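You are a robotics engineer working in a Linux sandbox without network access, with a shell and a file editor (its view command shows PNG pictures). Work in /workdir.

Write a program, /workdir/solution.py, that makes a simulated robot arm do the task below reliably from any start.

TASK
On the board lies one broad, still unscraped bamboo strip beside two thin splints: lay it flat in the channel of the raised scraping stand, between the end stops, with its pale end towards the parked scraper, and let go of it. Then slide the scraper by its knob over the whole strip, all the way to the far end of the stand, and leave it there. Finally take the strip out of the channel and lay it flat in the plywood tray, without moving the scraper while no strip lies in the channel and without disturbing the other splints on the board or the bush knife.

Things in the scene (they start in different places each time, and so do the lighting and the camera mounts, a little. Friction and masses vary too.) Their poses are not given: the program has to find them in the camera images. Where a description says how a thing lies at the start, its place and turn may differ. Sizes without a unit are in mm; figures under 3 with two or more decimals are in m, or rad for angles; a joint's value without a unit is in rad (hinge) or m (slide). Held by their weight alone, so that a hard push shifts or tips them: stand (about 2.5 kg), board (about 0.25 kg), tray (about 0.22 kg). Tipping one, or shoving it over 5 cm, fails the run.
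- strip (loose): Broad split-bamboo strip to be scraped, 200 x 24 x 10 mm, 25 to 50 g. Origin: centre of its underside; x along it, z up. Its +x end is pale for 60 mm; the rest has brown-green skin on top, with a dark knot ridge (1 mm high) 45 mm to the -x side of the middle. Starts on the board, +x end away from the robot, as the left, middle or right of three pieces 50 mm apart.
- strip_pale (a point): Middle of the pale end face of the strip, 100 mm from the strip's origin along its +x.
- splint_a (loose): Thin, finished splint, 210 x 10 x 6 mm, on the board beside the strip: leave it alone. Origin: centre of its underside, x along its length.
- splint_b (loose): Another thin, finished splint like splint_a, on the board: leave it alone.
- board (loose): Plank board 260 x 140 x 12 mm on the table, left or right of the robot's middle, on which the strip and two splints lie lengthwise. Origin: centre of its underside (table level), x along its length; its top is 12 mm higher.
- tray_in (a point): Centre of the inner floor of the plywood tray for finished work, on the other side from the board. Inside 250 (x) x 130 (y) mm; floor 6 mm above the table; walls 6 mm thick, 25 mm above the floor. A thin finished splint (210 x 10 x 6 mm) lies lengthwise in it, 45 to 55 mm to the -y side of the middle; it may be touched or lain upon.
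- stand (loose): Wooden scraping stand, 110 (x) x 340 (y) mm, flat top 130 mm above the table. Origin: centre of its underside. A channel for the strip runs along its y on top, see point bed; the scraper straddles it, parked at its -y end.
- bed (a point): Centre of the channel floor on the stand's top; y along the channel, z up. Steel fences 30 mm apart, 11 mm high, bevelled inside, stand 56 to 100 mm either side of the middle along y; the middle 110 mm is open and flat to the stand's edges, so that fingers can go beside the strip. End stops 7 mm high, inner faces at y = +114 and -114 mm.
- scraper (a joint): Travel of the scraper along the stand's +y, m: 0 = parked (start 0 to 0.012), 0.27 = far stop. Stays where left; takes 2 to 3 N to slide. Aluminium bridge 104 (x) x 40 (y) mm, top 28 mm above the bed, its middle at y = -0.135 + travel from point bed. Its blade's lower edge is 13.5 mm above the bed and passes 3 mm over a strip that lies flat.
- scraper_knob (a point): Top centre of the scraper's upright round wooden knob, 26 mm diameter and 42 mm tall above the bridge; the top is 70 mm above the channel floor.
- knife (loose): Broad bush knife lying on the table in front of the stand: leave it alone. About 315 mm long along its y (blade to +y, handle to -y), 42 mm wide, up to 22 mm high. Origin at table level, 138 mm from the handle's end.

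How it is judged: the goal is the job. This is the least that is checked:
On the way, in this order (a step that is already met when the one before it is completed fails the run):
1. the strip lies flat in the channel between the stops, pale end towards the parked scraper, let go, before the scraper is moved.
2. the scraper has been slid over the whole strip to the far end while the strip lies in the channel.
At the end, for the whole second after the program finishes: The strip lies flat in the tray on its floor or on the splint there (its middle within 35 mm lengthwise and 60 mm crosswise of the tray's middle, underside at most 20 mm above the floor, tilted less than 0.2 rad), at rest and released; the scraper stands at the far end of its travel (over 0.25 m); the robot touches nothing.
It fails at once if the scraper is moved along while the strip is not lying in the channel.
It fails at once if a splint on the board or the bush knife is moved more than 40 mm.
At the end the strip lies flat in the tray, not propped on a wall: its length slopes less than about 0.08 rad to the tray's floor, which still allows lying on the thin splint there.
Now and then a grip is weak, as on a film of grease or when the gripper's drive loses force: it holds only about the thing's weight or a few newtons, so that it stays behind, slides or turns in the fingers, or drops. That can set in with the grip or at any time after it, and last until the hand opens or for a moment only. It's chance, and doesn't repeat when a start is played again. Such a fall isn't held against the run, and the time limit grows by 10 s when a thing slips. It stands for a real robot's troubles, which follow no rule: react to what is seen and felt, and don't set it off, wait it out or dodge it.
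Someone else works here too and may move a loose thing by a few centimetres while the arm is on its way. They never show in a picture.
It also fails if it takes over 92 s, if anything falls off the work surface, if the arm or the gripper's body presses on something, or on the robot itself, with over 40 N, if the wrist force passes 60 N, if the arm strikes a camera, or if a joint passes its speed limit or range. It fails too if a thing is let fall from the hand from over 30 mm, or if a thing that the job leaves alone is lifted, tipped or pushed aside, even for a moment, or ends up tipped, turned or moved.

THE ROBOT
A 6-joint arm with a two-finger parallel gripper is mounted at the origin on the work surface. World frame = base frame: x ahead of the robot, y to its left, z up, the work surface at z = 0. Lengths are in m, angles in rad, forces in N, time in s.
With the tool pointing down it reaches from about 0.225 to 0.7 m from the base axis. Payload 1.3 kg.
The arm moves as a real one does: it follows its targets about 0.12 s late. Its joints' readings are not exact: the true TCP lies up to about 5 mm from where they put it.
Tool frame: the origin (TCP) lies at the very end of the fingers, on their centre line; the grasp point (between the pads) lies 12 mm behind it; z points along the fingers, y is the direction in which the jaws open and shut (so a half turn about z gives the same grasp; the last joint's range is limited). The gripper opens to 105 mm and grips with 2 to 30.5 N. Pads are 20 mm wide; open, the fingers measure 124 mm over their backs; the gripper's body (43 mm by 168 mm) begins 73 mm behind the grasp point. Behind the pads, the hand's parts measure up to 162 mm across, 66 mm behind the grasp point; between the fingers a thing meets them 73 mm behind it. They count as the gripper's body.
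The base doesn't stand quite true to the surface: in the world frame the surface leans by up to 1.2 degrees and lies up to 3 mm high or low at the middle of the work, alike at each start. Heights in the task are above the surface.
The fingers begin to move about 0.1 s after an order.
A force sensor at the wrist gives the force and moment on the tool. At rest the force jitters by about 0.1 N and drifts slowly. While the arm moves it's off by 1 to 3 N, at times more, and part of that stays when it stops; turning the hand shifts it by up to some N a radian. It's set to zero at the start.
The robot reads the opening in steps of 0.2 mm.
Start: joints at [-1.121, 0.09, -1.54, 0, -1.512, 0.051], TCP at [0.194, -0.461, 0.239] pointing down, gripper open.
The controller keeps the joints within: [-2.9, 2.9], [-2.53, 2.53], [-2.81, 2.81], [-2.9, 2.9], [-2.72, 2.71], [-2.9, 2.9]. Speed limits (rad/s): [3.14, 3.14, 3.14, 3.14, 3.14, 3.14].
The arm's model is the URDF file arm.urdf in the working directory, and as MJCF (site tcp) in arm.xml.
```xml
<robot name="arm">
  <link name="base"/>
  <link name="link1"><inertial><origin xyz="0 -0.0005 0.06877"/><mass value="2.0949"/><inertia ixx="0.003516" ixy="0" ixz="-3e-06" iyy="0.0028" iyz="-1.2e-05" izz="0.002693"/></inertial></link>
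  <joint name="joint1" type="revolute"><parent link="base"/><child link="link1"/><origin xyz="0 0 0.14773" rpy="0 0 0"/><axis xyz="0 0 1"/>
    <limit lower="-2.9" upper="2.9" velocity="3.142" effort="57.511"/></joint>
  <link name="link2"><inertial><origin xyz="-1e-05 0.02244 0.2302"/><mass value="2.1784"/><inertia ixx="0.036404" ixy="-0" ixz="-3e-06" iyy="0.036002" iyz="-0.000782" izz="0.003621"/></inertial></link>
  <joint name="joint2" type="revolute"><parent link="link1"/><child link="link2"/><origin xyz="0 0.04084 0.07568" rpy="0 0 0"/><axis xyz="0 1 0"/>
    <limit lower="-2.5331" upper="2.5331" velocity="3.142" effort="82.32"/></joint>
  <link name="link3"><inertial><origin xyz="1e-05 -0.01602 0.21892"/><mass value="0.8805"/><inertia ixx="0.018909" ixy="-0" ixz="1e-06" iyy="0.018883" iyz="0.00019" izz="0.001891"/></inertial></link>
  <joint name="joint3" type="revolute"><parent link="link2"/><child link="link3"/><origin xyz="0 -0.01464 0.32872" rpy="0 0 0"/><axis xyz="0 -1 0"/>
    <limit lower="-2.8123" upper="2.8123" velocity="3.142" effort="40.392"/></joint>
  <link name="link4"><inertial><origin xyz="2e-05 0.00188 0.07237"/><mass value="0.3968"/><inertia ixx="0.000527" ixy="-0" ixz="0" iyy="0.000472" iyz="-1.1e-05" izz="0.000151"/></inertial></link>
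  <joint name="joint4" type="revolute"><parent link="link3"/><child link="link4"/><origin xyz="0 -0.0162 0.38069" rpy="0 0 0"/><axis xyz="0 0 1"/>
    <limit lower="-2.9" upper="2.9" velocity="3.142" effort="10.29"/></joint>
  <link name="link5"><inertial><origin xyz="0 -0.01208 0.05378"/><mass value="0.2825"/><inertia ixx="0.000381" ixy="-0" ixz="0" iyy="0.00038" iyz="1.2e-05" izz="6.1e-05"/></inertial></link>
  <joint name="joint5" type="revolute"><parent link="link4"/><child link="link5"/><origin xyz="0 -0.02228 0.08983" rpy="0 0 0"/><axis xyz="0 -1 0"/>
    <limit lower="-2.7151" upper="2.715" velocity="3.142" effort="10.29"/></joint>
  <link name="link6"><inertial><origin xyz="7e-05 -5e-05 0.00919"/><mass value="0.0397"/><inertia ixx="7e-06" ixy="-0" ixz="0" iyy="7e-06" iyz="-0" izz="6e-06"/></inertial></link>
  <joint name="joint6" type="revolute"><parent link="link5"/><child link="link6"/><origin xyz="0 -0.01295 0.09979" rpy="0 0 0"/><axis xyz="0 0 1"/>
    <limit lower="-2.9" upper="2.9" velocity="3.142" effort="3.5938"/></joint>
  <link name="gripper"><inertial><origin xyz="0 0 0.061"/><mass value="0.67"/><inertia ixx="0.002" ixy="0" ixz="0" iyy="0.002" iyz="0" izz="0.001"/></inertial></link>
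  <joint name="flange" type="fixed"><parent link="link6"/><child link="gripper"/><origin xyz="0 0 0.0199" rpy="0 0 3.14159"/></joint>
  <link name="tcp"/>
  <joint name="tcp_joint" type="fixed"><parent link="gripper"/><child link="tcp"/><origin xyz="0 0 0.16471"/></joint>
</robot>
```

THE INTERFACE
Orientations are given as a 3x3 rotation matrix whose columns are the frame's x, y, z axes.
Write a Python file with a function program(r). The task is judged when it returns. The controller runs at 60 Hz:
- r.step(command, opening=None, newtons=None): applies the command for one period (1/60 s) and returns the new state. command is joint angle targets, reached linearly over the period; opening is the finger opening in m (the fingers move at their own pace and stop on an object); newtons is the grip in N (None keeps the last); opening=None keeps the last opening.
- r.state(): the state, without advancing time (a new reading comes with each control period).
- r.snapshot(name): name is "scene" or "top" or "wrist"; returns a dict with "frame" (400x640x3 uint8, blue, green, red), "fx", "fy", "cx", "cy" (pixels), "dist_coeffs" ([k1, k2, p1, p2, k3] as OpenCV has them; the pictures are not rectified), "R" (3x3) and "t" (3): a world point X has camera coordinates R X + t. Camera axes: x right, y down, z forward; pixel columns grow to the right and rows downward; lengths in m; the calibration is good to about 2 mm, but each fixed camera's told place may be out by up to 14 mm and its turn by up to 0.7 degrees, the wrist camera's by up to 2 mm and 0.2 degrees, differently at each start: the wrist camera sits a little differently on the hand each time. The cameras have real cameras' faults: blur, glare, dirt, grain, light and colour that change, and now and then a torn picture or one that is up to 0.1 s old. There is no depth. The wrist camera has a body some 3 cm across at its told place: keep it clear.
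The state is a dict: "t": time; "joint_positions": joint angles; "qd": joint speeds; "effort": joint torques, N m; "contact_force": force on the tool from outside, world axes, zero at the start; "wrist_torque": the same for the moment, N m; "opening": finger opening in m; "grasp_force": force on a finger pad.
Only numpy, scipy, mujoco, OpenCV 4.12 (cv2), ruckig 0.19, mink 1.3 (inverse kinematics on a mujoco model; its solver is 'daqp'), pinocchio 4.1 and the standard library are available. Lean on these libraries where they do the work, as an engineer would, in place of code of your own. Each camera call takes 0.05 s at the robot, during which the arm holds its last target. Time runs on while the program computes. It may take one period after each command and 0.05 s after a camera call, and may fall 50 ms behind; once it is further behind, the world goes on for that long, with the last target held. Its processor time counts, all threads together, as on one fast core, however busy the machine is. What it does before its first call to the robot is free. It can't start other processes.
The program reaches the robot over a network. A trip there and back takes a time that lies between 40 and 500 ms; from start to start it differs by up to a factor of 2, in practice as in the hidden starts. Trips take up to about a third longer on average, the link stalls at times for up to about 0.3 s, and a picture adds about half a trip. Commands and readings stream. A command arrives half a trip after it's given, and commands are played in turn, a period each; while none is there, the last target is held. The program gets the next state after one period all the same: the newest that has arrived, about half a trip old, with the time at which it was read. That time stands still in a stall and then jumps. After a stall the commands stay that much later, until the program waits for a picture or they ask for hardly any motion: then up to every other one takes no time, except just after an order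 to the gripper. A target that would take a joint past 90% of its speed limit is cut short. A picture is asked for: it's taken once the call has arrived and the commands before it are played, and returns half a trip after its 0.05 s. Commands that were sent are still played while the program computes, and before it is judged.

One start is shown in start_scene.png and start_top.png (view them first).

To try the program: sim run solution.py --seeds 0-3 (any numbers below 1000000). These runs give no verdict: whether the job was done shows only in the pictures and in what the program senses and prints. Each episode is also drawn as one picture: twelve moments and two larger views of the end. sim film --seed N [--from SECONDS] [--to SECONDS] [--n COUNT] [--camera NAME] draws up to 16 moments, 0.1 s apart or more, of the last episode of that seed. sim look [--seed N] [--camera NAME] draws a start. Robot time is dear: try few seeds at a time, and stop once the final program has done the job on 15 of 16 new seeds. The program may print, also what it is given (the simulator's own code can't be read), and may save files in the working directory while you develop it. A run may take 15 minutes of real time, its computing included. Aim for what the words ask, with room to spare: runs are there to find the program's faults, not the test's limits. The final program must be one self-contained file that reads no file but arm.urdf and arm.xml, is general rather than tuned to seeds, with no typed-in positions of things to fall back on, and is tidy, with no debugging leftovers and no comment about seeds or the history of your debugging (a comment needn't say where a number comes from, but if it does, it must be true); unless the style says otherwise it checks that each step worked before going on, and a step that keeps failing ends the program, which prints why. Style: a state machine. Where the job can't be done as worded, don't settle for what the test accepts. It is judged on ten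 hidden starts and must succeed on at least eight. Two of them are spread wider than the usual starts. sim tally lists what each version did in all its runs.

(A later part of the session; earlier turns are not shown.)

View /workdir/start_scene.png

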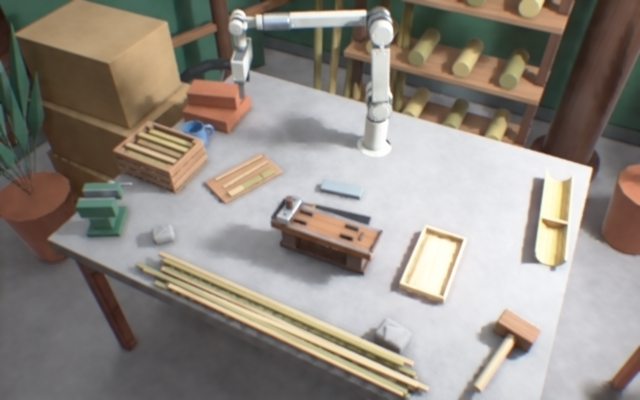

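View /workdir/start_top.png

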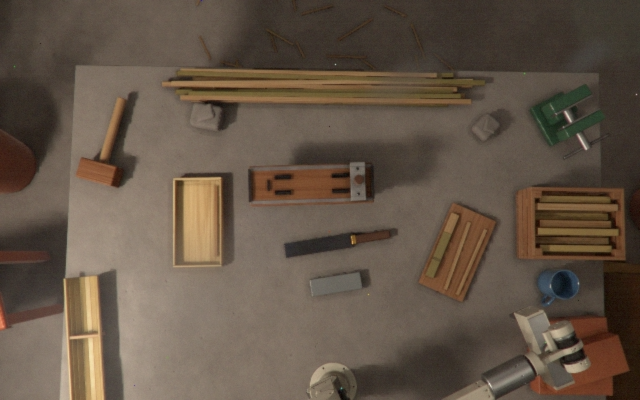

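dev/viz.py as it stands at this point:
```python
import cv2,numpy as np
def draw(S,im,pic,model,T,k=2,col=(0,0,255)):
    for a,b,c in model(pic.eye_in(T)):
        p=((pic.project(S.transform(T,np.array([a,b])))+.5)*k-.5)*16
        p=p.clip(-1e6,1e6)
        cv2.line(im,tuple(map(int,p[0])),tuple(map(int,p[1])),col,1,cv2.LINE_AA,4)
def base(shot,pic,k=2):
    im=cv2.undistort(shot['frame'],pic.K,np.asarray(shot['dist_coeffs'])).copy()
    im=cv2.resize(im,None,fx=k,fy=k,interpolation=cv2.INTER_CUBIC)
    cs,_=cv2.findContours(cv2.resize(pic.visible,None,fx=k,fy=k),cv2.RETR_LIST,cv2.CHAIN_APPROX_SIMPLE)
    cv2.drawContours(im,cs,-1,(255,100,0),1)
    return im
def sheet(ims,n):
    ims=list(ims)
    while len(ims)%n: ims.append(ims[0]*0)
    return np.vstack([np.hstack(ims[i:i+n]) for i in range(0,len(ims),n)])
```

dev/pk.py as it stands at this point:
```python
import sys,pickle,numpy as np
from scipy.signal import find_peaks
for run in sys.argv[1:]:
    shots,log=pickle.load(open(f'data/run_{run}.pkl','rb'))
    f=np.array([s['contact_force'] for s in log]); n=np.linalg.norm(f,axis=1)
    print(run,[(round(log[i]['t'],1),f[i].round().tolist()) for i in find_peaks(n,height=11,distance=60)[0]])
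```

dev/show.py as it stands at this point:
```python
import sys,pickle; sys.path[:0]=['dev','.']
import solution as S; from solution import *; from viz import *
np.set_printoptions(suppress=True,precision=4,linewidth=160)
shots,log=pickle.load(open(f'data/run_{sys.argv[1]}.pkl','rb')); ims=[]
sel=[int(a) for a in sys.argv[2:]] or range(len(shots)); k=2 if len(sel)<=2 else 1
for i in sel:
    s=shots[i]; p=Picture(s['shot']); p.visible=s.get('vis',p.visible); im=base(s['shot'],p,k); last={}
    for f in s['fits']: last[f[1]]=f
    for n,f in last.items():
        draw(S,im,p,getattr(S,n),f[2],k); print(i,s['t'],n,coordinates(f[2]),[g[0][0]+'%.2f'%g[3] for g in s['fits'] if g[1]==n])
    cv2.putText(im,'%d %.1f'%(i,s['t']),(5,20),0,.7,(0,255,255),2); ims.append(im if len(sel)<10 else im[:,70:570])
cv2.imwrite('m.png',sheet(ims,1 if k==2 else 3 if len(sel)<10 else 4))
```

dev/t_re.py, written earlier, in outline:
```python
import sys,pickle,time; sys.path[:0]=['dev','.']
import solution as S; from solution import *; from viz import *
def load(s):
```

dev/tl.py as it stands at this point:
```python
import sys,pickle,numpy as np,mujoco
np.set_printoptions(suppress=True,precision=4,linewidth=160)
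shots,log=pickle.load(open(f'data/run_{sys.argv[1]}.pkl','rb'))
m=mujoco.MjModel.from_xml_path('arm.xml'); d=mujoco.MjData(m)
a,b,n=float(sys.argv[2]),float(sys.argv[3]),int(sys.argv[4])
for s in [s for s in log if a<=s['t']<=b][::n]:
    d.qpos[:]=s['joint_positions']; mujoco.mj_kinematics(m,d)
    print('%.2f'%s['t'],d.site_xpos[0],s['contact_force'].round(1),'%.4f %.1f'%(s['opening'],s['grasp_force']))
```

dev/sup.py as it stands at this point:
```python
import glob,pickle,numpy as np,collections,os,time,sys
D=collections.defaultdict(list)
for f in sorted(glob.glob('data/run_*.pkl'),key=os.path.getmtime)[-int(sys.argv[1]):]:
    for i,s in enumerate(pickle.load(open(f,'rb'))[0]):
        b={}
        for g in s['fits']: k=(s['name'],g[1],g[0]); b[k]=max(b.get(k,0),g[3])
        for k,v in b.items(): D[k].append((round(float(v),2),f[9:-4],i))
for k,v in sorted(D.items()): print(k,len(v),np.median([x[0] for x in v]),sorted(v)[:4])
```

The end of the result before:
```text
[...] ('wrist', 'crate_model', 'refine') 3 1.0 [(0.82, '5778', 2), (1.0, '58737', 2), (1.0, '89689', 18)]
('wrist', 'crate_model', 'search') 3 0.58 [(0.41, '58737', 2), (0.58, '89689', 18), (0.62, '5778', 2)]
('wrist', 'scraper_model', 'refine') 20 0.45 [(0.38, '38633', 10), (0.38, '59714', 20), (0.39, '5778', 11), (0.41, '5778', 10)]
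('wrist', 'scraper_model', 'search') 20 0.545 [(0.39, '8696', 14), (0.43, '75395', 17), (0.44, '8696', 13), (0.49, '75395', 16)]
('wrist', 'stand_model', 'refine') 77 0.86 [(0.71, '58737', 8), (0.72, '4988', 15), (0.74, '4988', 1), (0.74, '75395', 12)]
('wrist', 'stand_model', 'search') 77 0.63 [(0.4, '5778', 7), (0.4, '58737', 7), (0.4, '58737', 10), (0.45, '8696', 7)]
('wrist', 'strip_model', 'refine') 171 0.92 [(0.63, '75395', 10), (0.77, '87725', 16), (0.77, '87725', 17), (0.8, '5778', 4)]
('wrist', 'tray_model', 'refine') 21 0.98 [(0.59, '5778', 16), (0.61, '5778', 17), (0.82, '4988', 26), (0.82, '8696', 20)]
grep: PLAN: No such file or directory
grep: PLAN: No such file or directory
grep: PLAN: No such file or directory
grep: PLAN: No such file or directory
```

```bash
cd /workdir; ls -tr data/run_*.pkl | tail -4; ls -tr pics | tail -4; sim tally | tail -12; cat > dev/sum.py <<'E'
import sys,glob,os; sys.path[:0]=['dev','.']
import pickle,numpy as np,cv2
from viz import sheet
ims=[]
for f in sorted(glob.glob('data/run_*.pkl'),key=os.path.getmtime)[-4:]:
    sh,log=pickle.load(open(f,'rb')); print(f,[(i,s['name'][0],round(s['t'])) for i,s in enumerate(sh)], max(np.linalg.norm(s['contact_force']) for s in log))
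    td=[s['t'] for s in log if s['opening']<.005]; k=min([i for i,s in enumerate(sh) if td and s['t']>td[0]] or [0])
    for i in (k,min(k+1,len(sh)-1),-1):
        im=sh[i]['shot']['frame'].copy(); cv2.putText(im,'%s %.1f'%(f[9:-4],sh[i]['t']),(5,20),0,.7,(0,255,255),2); ims.append(im)
cv2.imwrite('m.png',sheet(ims,3))
E
python3 dev/sum.py
```

View /workdir/m.png

```text
data/run_87725.pkl
data/run_89689.pkl
data/run_96133.pkl
data/run_38633.pkl
film_16_31.png
film_17_4.png
film_18_5.png
film_19_6.png
version 1, dev/p0.py: 1 runs, on seeds 1; peak wrist force 0 N, highest fall 0 mm, largest shift of a thing to be left alone 4 mm
version 2, dev/p1.py: 1 runs, on seeds 1; peak wrist force 12 N, highest fall 0 mm, largest shift of a thing to be left alone 4 mm
version 3, dev/rec.py: 1 runs, on seeds 1; peak wrist force 15 N, highest fall 0 mm, largest shift of a thing to be left alone 4 mm
version 4, dev/rec.py: 4 runs, on seeds 0-3; peak wrist force 16 N, highest fall 0 mm, largest shift of a thing to be left alone 4 mm
version 5, dev/rec.py: 6 runs, on seeds 2,9,11,18,23,32; peak wrist force 15 N, highest fall 0 mm, largest shift of a thing to be left alone 8 mm
version 6, dev/rec.py: 3 runs, on seeds 18,23,31; peak wrist force 14 N, highest fall 0 mm, largest shift of a thing to be left alone 9 mm
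version 7, dev/rec.py: 3 runs, on seeds 4-6; peak wrist force 26 N, highest fall 80 mm, largest shift of a thing to be left alone 13 mm
version 8, dev/rec.py: 4 runs, on seeds 7-8,10,12; peak wrist force 30 N, highest fall 180 mm, largest shift of a thing to be left alone 10 mm
The program as it stands hasn't run.
data/run_87725.pkl [(0, 't', 0), (1, 'w', 3), (2, 'w', 7), (3, 'w', 8), (4, 'w', 11), (5, 'w', 16), (6, 'w', 19), (7, 'w', 19), (8, 'w', 25), (9, 'w', 27), (10, 'w', 37), (11, 'w', 40), (12, 'w', 41), (13, 'w', 44), (14, 't', 50), (15, 'w', 53), (16, 'w', 54), (17, 'w', 58), (18, 'w', 61), (19, 'w', 62), (20, 'w', 66), (21, 'w', 70), (22, 'w', 78)] 31.253314830264216
data/run_89689.pkl [(0, 't', 0), (1, 'w', 3), (2, 'w', 6), (3, 'w', 7), (4, 'w', 11), (5, 'w', 15), (6, 'w', 18), (7, 'w', 19), (8, 'w', 25), (9, 'w', 27), (10, 'w', 37), (11, 'w', 40), (12, 'w', 41), (13, 'w', 45), (14, 'w', 49), (15, 'w', 51), (16, 'w', 52), (17, 'w', 55), (18, 'w', 58), (19, 'w', 65)] 12.32597456640922
data/run_96133.pkl [(0, 't', 0), (1, 'w', 3), (2, 'w', 7), (3, 'w', 8), (4, 'w', 11), (5, 'w', 16), (6, 'w', 18), (7, 'w', 19), (8, 'w', 25), (9, 'w', 27), (10, 'w', 37), (11, 'w', 40), (12, 'w', 41), (13, 'w', 44), (14, 'w', 48), (15, 'w', 51)] 11.272214207654402
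data/run_38633.pkl [(0, 't', 0), (1, 'w', 3), (2, 'w', 6), (3, 'w', 7), (4, 'w', 11), (5, 'w', 15), (6, 'w', 18), (7, 'w', 18), (8, 'w', 22), (9, 'w', 24), (10, 'w', 34), (11, 'w', 37), (12, 'w', 38), (13, 'w', 42), (14, 'w', 46), (15, 'w', 54)] 12.40582479922084
```

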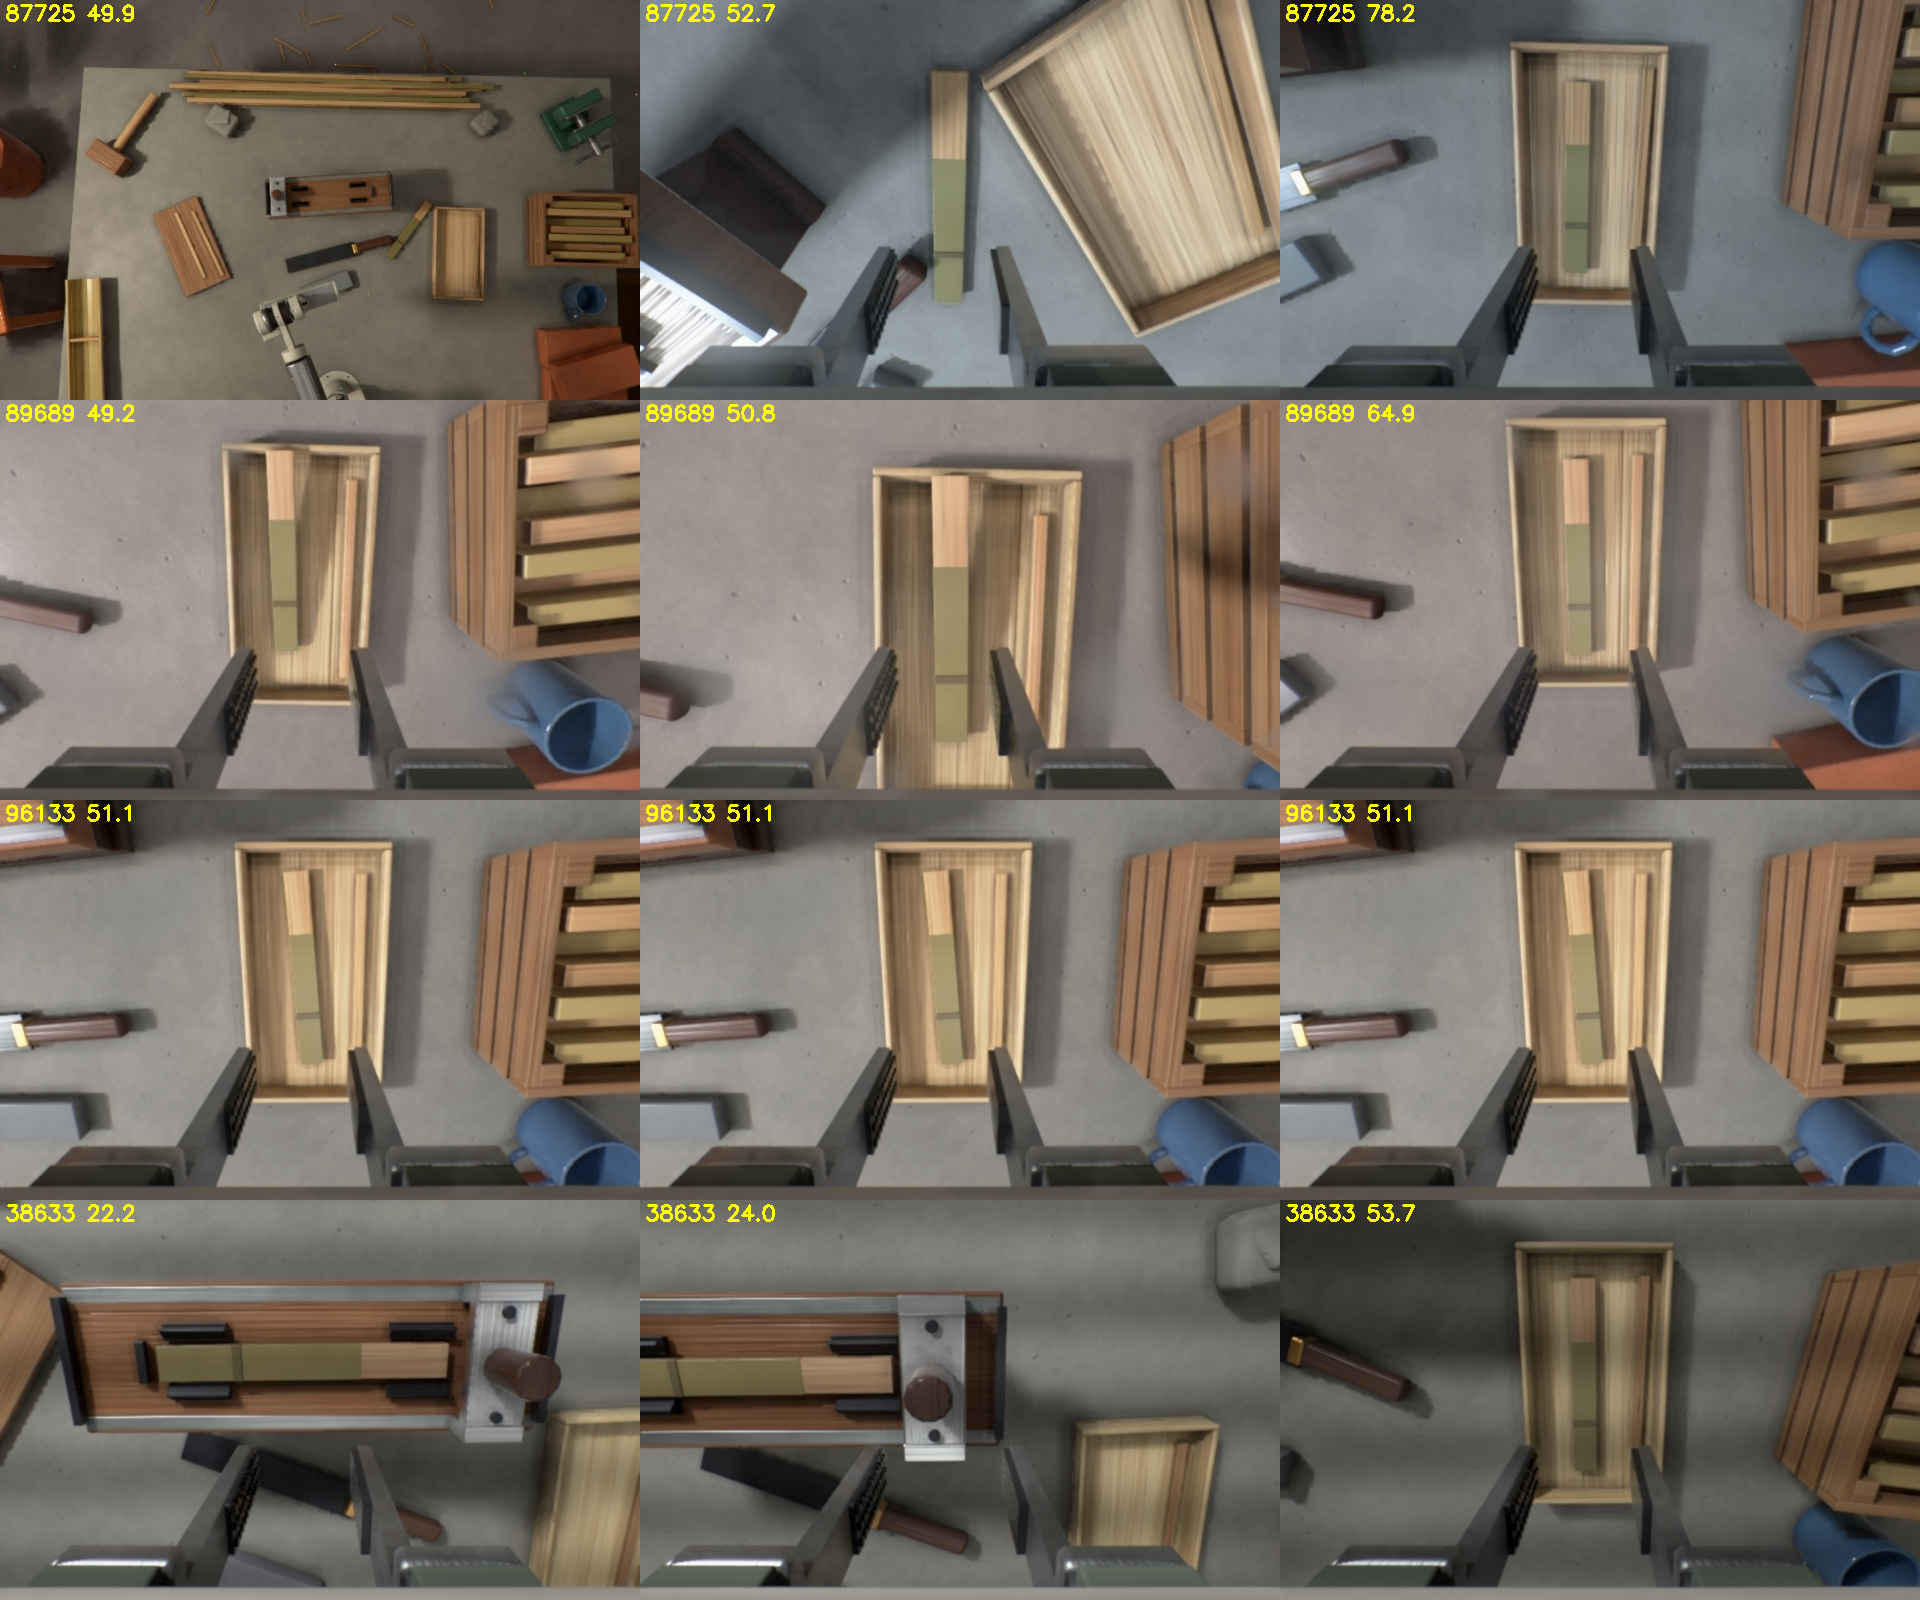

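```bash
cd /workdir; python3 dev/pk.py 87725; python3 dev/show.py 89689 14; python3 dev/show.py 38633 8; cat > dev/t6.py <<'E'
from t_re import *
ims=[]
for run in (87725,4988,59714,75395):
    sh,_=pickle.load(open(f'data/run_{run}.pkl','rb')); t=[s['shot']['frame'] for s in sh if s['name']=='top']
    def n(f):
        g=np.log(cv2.cvtColor(f,cv2.COLOR_BGR2GRAY).astype(np.float32)+10); g=g-cv2.GaussianBlur(g,(0,0),12)
        return cv2.resize(np.clip(g*200+128,0,255).astype(np.uint8)[125:315,150:500],None,fx=2.8,fy=2.8,interpolation=cv2.INTER_CUBIC)
    a,b=n(t[0]),n(t[-1]); ims.append(np.dstack([b,b,a]))
cv2.imwrite('m.png',sheet(ims,2))
E
python3 dev/t6.py
```

View /workdir/m.png

```text
87725 [(30.6, [-8.0, -2.0, 8.0]), (57.1, [-18.0, 12.0, 22.0]), (64.5, [-8.0, 5.0, 12.0]), (75.1, [-7.0, 4.0, 12.0])]
14 49.1833 coloured_tray_model [ 0.4396 -0.3798  0.0084 -0.0113  0.0062 -0.1227] ['s0.87']
14 49.1833 tray_model [ 0.4406 -0.3774  0.0083 -0.0115  0.0057 -0.1488] ['r0.94']
14 49.1833 coloured_strip_model [ 0.4678 -0.3629  0.0081 -0.0113  0.0062 -0.1227] ['s0.76', 's0.76']
14 49.1833 strip_model [ 0.4685 -0.3645  0.0208 -0.0114 -0.1217 -0.1284] ['r0.51', 'r0.94']
8 22.175 stand_model [ 0.6139  0.0356  0.1274 -0.009   0.0082  0.0828] ['s0.68', 'r0.82', 'r0.82']
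8 22.175 coloured_strip_model [ 0.614   0.0389  0.1267 -0.0083 -0.0099 -1.4899] ['s0.82']
8 22.175 strip_model [ 0.6143  0.0393  0.1266 -0.0085 -0.0093 -1.4754] ['r0.85']
```

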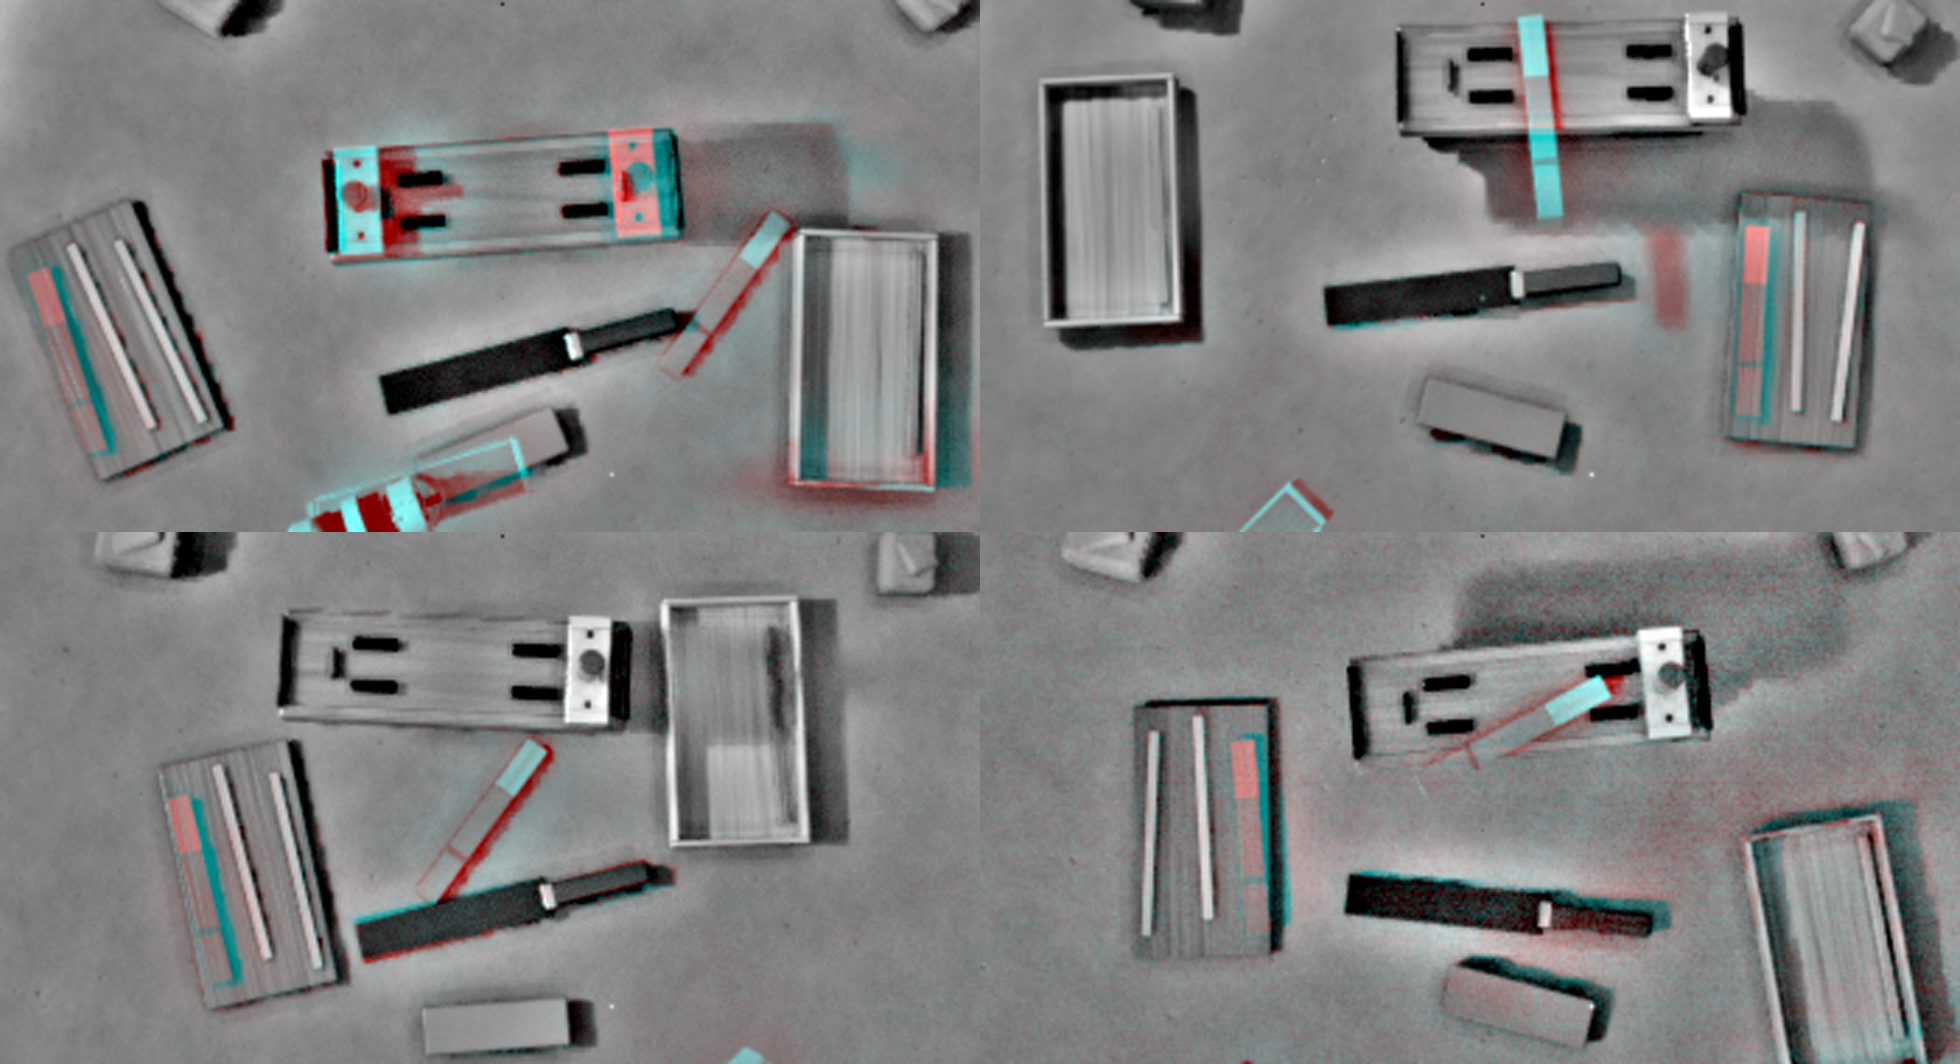

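```bash
cd /workdir; cat > dev/idle.py <<'E'
def program(r):
    q=r.state()['joint_positions']
    for _ in range(60): r.step(q)
E
sim run dev/idle.py --seeds 4-6 >/dev/null; echo >> dev/idle.py; sim run dev/idle.py --seeds 31 > /dev/null; sim tally | tail -4; python3 dev/tl.py 87725 56.2 57.5 3
```

```text
version 8, dev/rec.py: 4 runs, on seeds 7-8,10,12; peak wrist force 30 N, highest fall 180 mm, largest shift of a thing to be left alone 10 mm
version 9, dev/idle.py: 3 runs, on seeds 4-6; peak wrist force 0 N, highest fall 0 mm, largest shift of a thing to be left alone 4 mm
version 10, dev/idle.py: 1 runs, on seeds 31; peak wrist force 0 N, highest fall 0 mm, largest shift of a thing to be left alone 4 mm
The program as it stands hasn't run.
56.21 [ 0.4593 -0.1871  0.0113] [-1.6  1.2 -0.7] 0.0400 0.0
56.27 [ 0.4594 -0.1871  0.0106] [-1.6  1.3 -0.5] 0.0400 0.0
56.32 [ 0.4594 -0.1871  0.01  ] [-1.5  1.5 -0.5] 0.0400 0.0
56.37 [ 0.4594 -0.1871  0.0094] [-1.4  1.3 -0.3] 0.0400 0.0
56.42 [ 0.4594 -0.1871  0.0088] [-1.4  1.2 -0.5] 0.0400 0.0
56.47 [ 0.4594 -0.1871  0.0082] [-1.5  1.3 -0.4] 0.0400 0.0
56.52 [ 0.4594 -0.1871  0.0076] [-1.9  1.1 -0.5] 0.0400 0.0
56.56 [ 0.4594 -0.1871  0.0071] [-1.7  1.1 -0.4] 0.0400 0.0
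56.62 [ 0.4594 -0.1871  0.0064] [-1.6  1.3 -0.6] 0.0400 0.0
56.67 [ 0.4594 -0.1871  0.0059] [-1.7  1.3 -0.7] 0.0400 0.0
56.72 [ 0.4594 -0.1871  0.0053] [-1.4  1.2 -0.6] 0.0400 0.0
56.77 [ 0.4594 -0.1871  0.0047] [-1.5  1.2 -0.6] 0.0400 0.0
56.82 [ 0.4595 -0.1872  0.0043] [-4.6  2.9  4.8] 0.0400 2.7
56.87 [ 0.4596 -0.1873  0.0042] [-8.3  5.3  9.3] 0.0400 4.9
56.92 [ 0.4597 -0.1874  0.0041] [-11.6   7.3  13.3] 0.0400 6.9
56.96 [ 0.4598 -0.1874  0.0041] [-14.3   9.3  16.8] 0.0400 8.6
57.02 [ 0.4598 -0.1875  0.004 ] [-17.9  11.9  21.5] 0.0400 11.1
57.07 [ 0.4598 -0.1875  0.004 ] [-18.3  12.4  22.1] 0.0400 11.3
57.12 [ 0.4598 -0.1875  0.004 ] [-18.2  12.1  22.2] 0.0400 11.3
57.17 [ 0.4598 -0.1874  0.004 ] [-15.9   9.7  21.5] 0.0400 10.9
57.21 [ 0.4598 -0.1874  0.004 ] [-13.1   7.5  18.6] 0.0400 9.5
57.27 [ 0.4597 -0.1873  0.0041] [-9.9  5.5 15.8] 0.0400 8.1
57.32 [ 0.4596 -0.1872  0.0042] [-6.   3.  10.9] 0.0400 5.7
57.37 [ 0.4595 -0.1872  0.0043] [-2.4  1.   6.3] 0.0400 3.4
57.42 [ 0.4594 -0.1871  0.0043] [-1.1  0.5  4.8] 0.0400 2.7
57.47 [ 0.4594 -0.1871  0.0043] [-0.7  0.1  5. ] 0.0400 2.7
```

```bash
cd /workdir; cat > dev/t7.py <<'E'
from t_re import *
import glob,os
for f in sorted(glob.glob('data/run_*.pkl'),key=os.path.getmtime):
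    sh,_=pickle.load(open(f,'rb'))
    T=[max([g for g in s['fits'] if g[:2]==('refine','stand_model')],key=lambda g:g[3])[2] for s in sh if any(g[1]=='scraper_model' for g in s['fits'])]
    print(f,'stand over stroke',(coordinates(relative(T[0],T[-1]))[[0,1,5]]*1000).round(1))
E
python3 dev/t7.py; for s in 18 23 31; do sim film --seed $s --n 2 --camera top; done; python3 -c "
import cv2,glob,os
for f in sorted(glob.glob('pics/*'),key=os.path.getmtime)[-3:]: print(f,cv2.imread(f).shape)"
```

```text
data/run_6330.pkl stand over stroke [-1.1  2.1 -6.6]
data/run_84335.pkl stand over stroke [-0.5  1.3 -6.6]
data/run_19772.pkl stand over stroke [-1.   0.6 -4.3]
data/run_64202.pkl stand over stroke [-0.7  1.5 -7. ]
data/run_46105.pkl stand over stroke [-1.2  1.1 -6.4]
data/run_55783.pkl stand over stroke [-1.4 -0.1 -5.4]
data/run_22724.pkl stand over stroke [ -1.5   3.3 -12. ]
data/run_5778.pkl stand over stroke [ -1.3   1.4 -10.6]
data/run_8696.pkl stand over stroke [-1.   0.3 -8.3]
data/run_58737.pkl stand over stroke [ -1.    1.7 -17.3]
data/run_59714.pkl stand over stroke [-0.1  3.3 -1.6]
data/run_4988.pkl stand over stroke [-1.8  2.6 -9.7]
data/run_75395.pkl stand over stroke [-1.4  0.9 -5.6]
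data/run_87725.pkl stand over stroke [-0.6  1.4 -6.2]
data/run_89689.pkl stand over stroke [-1.4  1.5 -8.9]
data/run_96133.pkl stand over stroke [-0.7  0.4 -2.7]
data/run_38633.pkl stand over stroke [-1.2  1.3 -8.5]
picture: /workdir/pics/part_0_18.png
picture: /workdir/pics/part_1_23.png
picture: /workdir/pics/part_2_31.png
pics/part_0_18.png (450, 1200, 3)
pics/part_1_23.png (450, 1200, 3)
pics/part_2_31.png (450, 1200, 3)
```

```bash
cd /workdir; cat > dev/dif.py <<'E'
import cv2,numpy as np,sys
from viz import sheet
ims=[]
for f in sys.argv[1:]:
    im=cv2.imread(f); w=im.shape[1]//2
    a,b=[cv2.resize(cv2.cvtColor(x,cv2.COLOR_BGR2GRAY),None,fx=1.65,fy=1.65,interpolation=cv2.INTER_CUBIC) for x in (im[:,:w],im[:,w:])]
    d=cv2.absdiff(a,b).astype(int); ims.append(np.dstack([a//2,a//2,np.clip(a//2+d*5,0,255).astype(np.uint8)]))
cv2.imwrite('m.png',sheet(ims,2))
E
python3 dev/dif.py pics/part_0_18.png pics/part_1_23.png pics/part_2_31.png
```

View /workdir/m.png

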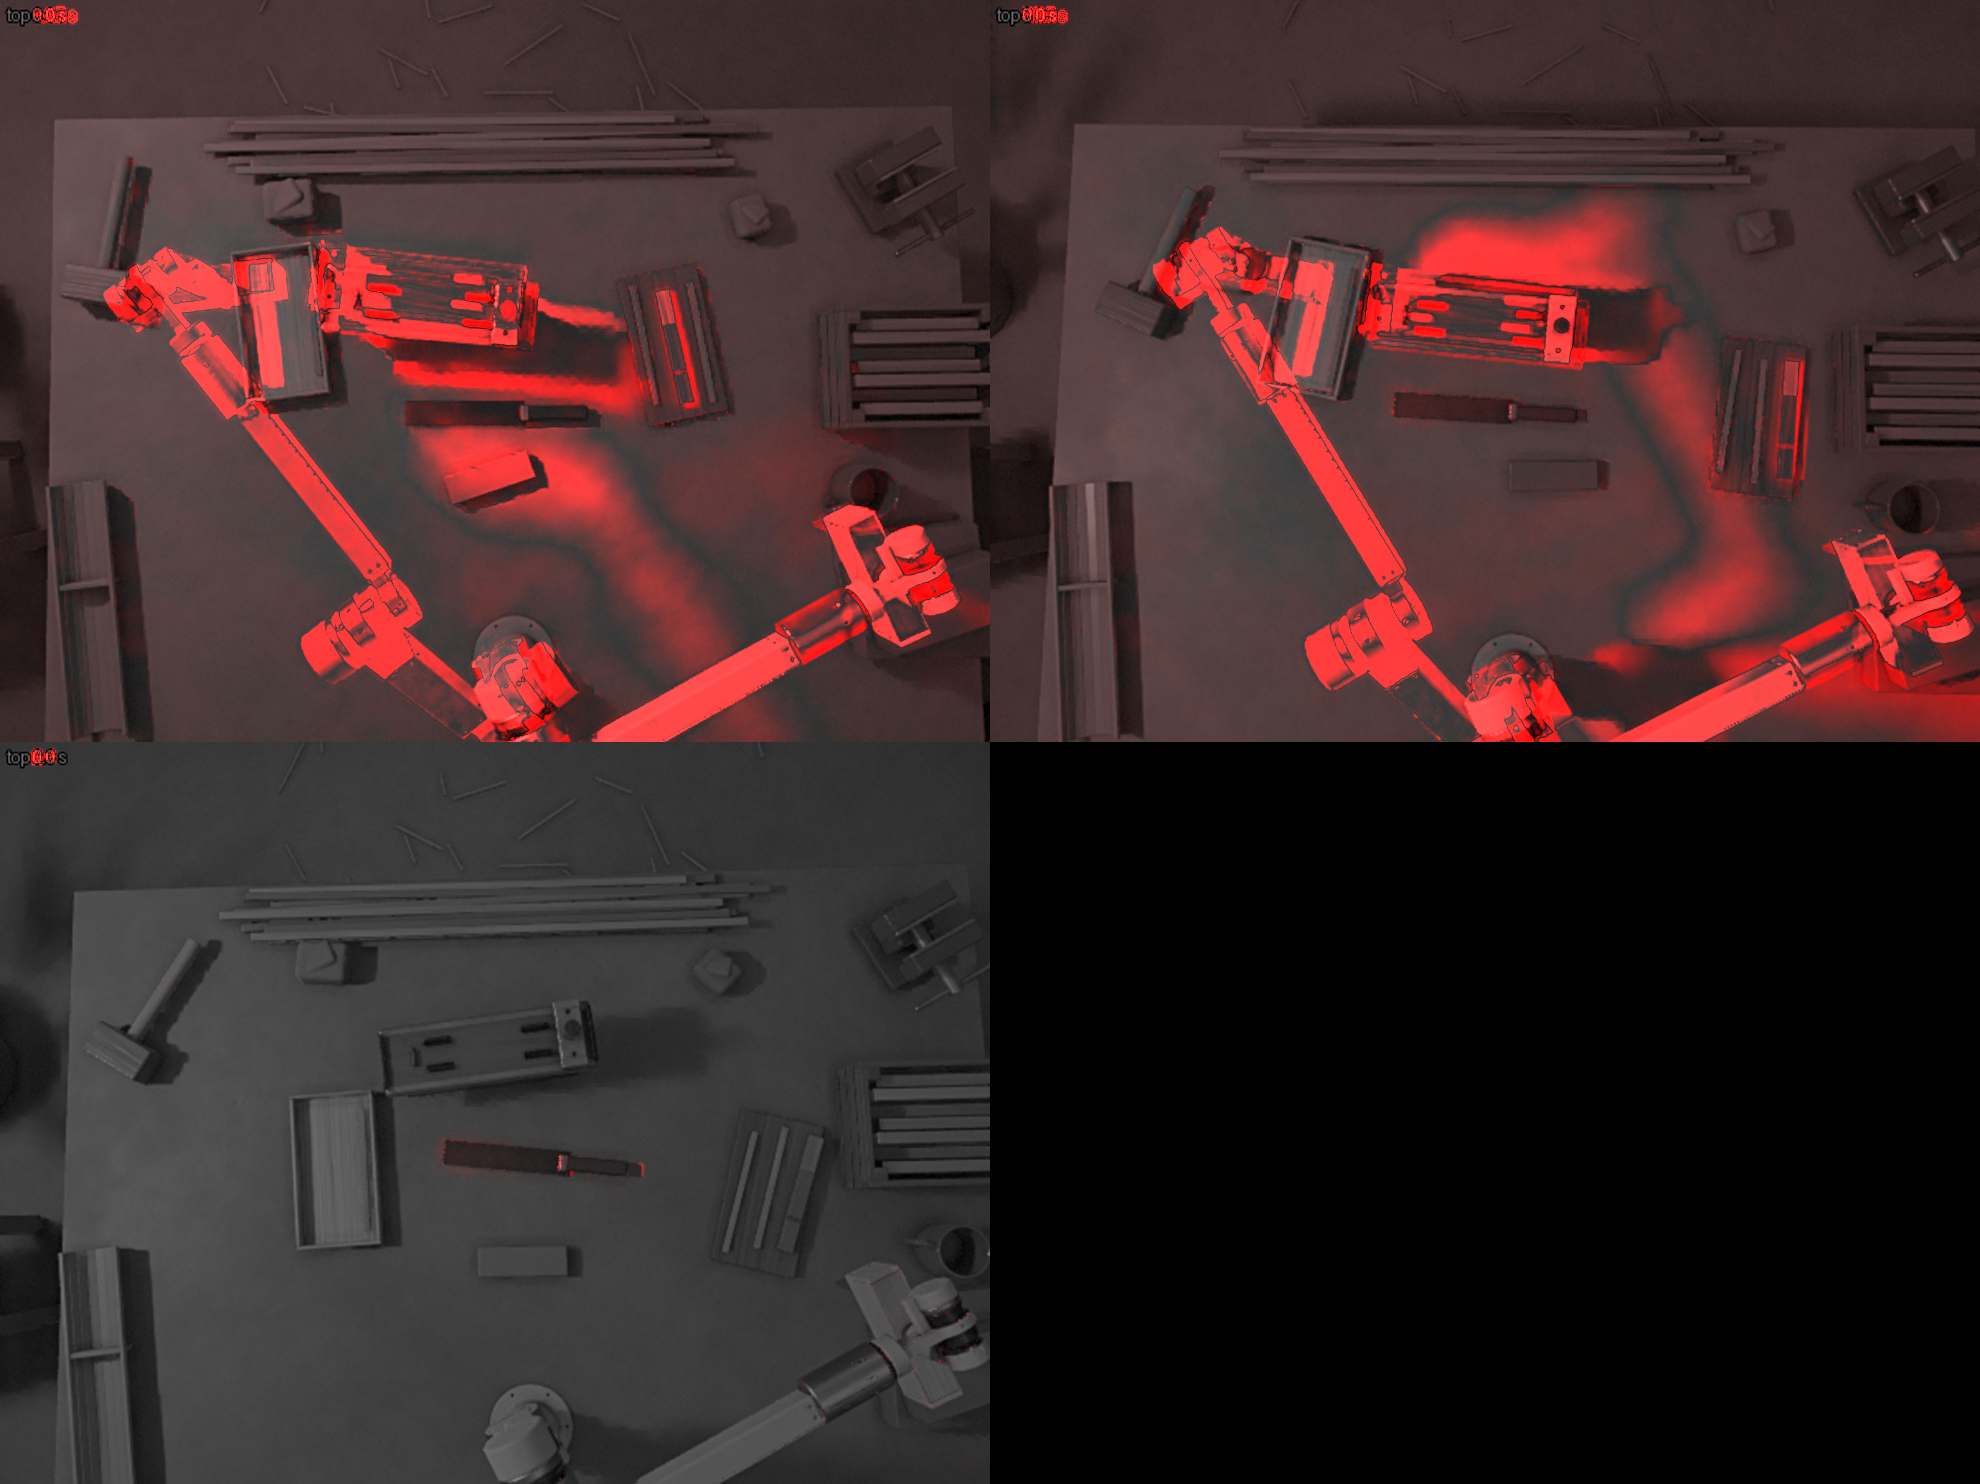

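```bash
cd /workdir; python3 dev/tl.py 58737 36.6 44 9; echo; python3 dev/tl.py 75395 45 52 12
```

```text
36.61 [ 0.6297 -0.058   0.1915] [-3.   0.7 -0.3] 0.0500 0.0
36.76 [ 0.6297 -0.058   0.1873] [-2.3 -0.3 -0.5] 0.0500 0.0
36.91 [ 0.6296 -0.058   0.1819] [-3.3  0.6  0.1] 0.0500 0.0
37.06 [ 0.6296 -0.0579  0.177 ] [-2.8  0.2 -0.1] 0.0500 0.0
37.21 [ 0.6296 -0.0579  0.1724] [-2.9 -0.   0. ] 0.0500 0.0
37.36 [ 0.6294 -0.0579  0.1684] [-3.1  0.1 -0.1] 0.0500 0.0
37.51 [ 0.6295 -0.0579  0.168 ] [-2.8  0.  -0. ] 0.0307 0.0
37.66 [ 0.6295 -0.0579  0.168 ] [-2.9 -0.1 -0. ] 0.0259 5.0
37.81 [ 0.6295 -0.0579  0.168 ] [-2.9 -0.2  0. ] 0.0259 5.0
37.96 [ 0.6295 -0.0579  0.168 ] [-2.9 -0.  -0. ] 0.0259 5.0
38.11 [ 0.6294 -0.0568  0.1679] [-5.2 -2.8  4.7] 0.0259 5.0
38.26 [ 0.6285 -0.0475  0.1678] [-7.  -2.5  6.7] 0.0259 5.0
38.41 [ 0.6271 -0.0353  0.1676] [-6.7 -3.7  6.9] 0.0259 5.0
38.56 [ 0.6258 -0.0233  0.1675] [-6.3 -3.1  5.9] 0.0259 5.0
38.71 [ 0.6245 -0.0112  0.1674] [-6.  -2.7  5.3] 0.0259 5.0
38.86 [0.6232 0.0007 0.1673] [-4.9 -2.8  5.2] 0.0259 5.0
39.01 [0.6219 0.0129 0.1672] [-4.7 -2.6  4.1] 0.0259 5.0
39.16 [0.6205 0.0257 0.1671] [-3.1 -2.6  1.3] 0.0259 5.0
39.31 [0.6191 0.0382 0.167 ] [-1.2 -3.3 -0.1] 0.0259 5.0
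39.46 [0.6178 0.0503 0.1669] [-0.8 -2.6 -2.5] 0.0259 5.0
39.61 [0.6165 0.0623 0.1668] [ 0.1 -2.1 -3.5] 0.0259 5.0
39.76 [0.6151 0.0742 0.1667] [-0.4 -2.  -5.6] 0.0259 5.0
39.91 [0.6136 0.086  0.1667] [ 1.1 -2.  -6.6] 0.0259 5.0
40.06 [0.6119 0.0979 0.1667] [ 1.  -2.  -9.8] 0.0259 5.0
40.21 [0.6109 0.1099 0.1671] [-0.8 -3.3 -8.5] 0.0259 5.0
40.36 [0.6097 0.1219 0.1669] [-4.9 -3.4 -6.7] 0.0259 5.0
40.51 [0.609  0.1341 0.1669] [-7.2 -3.2 -5.4] 0.0259 5.0
40.66 [0.608  0.1461 0.1668] [-7.3 -2.9 -4.1] 0.0259 5.0
40.81 [0.6067 0.1582 0.1666] [-6.8 -4.1 -5.4] 0.0259 5.0
40.96 [0.6058 0.1701 0.1664] [-6.4 -3.  -3.4] 0.0259 5.0
41.11 [0.6045 0.1821 0.1663] [-7.  -2.4 -3.7] 0.0259 5.0
41.25 [0.6036 0.1933 0.1661] [-5.9 -1.8 -3.7] 0.0259 5.0
41.41 [0.6031 0.1988 0.1661] [-7.  -2.2 -2.1] 0.0259 5.0
41.56 [0.6031 0.1989 0.166 ] [-7.5 -2.2 -1.2] 0.0259 5.0
41.71 [0.6031 0.1989 0.166 ] [-7.3 -2.2 -1.3] 0.0259 5.0
41.86 [0.6032 0.1995 0.166 ] [-7.7 -2.9 -1. ] 0.0259 5.0
42.01 [0.6032 0.2007 0.166 ] [-7.3 -2.6 -1.1] 0.0259 5.0
42.16 [0.6031 0.2019 0.166 ] [-7.5 -2.6 -0.7] 0.0259 5.0
42.31 [0.6032 0.2031 0.166 ] [-7.8 -2.6 -0.8] 0.0259 5.0
42.46 [0.6031 0.2043 0.166 ] [-7.4 -2.5 -1.3] 0.0259 5.0
42.61 [0.6031 0.2055 0.166 ] [-7.6 -2.6 -1.1] 0.0259 5.0
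42.76 [0.6031 0.2067 0.166 ] [-7.1 -2.3 -1.3] 0.0259 5.0
42.91 [0.6032 0.2076 0.1659] [-6.1 -4.3 -1.2] 0.0259 5.0
43.06 [0.6036 0.2079 0.1659] [-5.6 -5.2 -1.3] 0.0259 5.0
43.21 [0.604  0.2082 0.1659] [-4.8 -5.8 -1.9] 0.0259 5.0
43.36 [0.604  0.2082 0.1659] [-5.1 -5.6 -1.9] 0.0259 5.0
43.41 [0.604  0.2082 0.1659] [-5.1 -5.4 -1.9] 0.0259 5.0
43.66 [0.6046 0.2092 0.1664] [-2.4  0.1 -0.2] 0.0493 0.0
43.81 [0.6046 0.2092 0.1664] [-2.5 -0.1  0.1] 0.0500 0.0
43.96 [0.6039 0.2089 0.1655] [-3.  -0.  -0.2] 0.0500 0.0

45.02 [ 0.6047 -0.1592  0.1804] [-4.6 -1.1 -0.1] 0.0500 0.0
45.22 [ 0.6047 -0.1592  0.1744] [-4.4 -1.  -0.1] 0.0500 0.0
45.41 [ 0.6046 -0.1592  0.171 ] [-4.4 -1.  -0.2] 0.0450 0.0
45.61 [ 0.6047 -0.1592  0.171 ] [-6.1 -1.3  0.7] 0.0259 5.0
45.82 [ 0.6047 -0.1592  0.171 ] [-6.1 -1.4  0.6] 0.0259 5.0
46.02 [ 0.6047 -0.1592  0.171 ] [-5.5 -1.8  1.6] 0.0259 5.0
46.22 [ 0.6039 -0.1505  0.1708] [-6.7 -4.2  6.2] 0.0259 5.0
46.42 [ 0.6022 -0.1345  0.1707] [-7.3 -3.8  5.8] 0.0259 5.0
46.61 [ 0.6007 -0.1191  0.1705] [-7.3 -3.8  5.4] 0.0259 5.0
46.81 [ 0.599  -0.1031  0.1704] [-6.8 -4.1  5.2] 0.0259 5.0
47.02 [ 0.5973 -0.0863  0.1702] [-6.1 -4.4  4. ] 0.0259 5.0
47.22 [ 0.5956 -0.0689  0.1701] [-4.8 -3.8  1.5] 0.0259 5.0
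47.42 [ 0.5939 -0.0522  0.17  ] [-3.1 -3.5 -0.6] 0.0259 5.0
47.62 [ 0.5922 -0.0361  0.1699] [-1.9 -3.7 -2.5] 0.0259 5.0
47.82 [ 0.5906 -0.0202  0.1697] [-0.9 -3.1 -4.3] 0.0259 5.0
47.93 [ 0.5897 -0.011   0.1696] [-1.6 -3.3 -5.1] 0.0259 5.0
48.22 [0.5881 0.0051 0.1695] [-3.2 -2.6 -5.2] 0.0259 5.0
48.42 [0.5874 0.0121 0.1694] [-4.8 -2.2 -5.9] 0.0259 5.0
48.61 [0.5863 0.0232 0.1693] [-5.7 -3.2 -5.9] 0.0259 5.0
48.82 [0.5846 0.04   0.1691] [-8.3 -4.1 -5.4] 0.0259 5.0
49.02 [0.5836 0.056  0.169 ] [-7.5 -3.7 -4.2] 0.0259 5.0
49.22 [0.5821 0.0719 0.1688] [-7.  -3.9 -5.3] 0.0259 5.0
49.42 [0.5806 0.0877 0.1687] [-3.4 -3.1 -8.4] 0.0259 5.0
49.62 [0.5799 0.0932 0.1686] [-3.9 -3.  -4.9] 0.0259 5.0
49.82 [0.5799 0.0932 0.1686] [-5.7 -3.3 -3.4] 0.0259 5.0
50.01 [0.5799 0.0932 0.1686] [-7.1 -3.5 -1.9] 0.0259 5.0
50.22 [0.5799 0.0932 0.1686] [-8.2 -3.4 -0.5] 0.0259 5.0
50.41 [0.5799 0.0939 0.1686] [-8.2 -3.4  0.1] 0.0259 5.0
50.62 [0.5797 0.0958 0.1685] [-7.5 -3.6  0.8] 0.0259 5.0
50.82 [0.5795 0.0976 0.1685] [-6.9 -3.2  0.5] 0.0259 5.0
51.01 [0.5794 0.0992 0.1685] [-6.1 -3.1  0.2] 0.0259 5.0
51.21 [0.5793 0.1002 0.1685] [-5.5 -5.  -0.3] 0.0259 5.0
51.41 [0.5793 0.1002 0.1685] [-5.  -7.5 -0.5] 0.0259 5.0
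51.62 [0.5793 0.1002 0.1685] [-5.2 -7.4 -0.4] 0.0259 5.0
51.82 [0.5795 0.1013 0.1689] [-4.5 -0.8 -0.1] 0.0475 0.0
```

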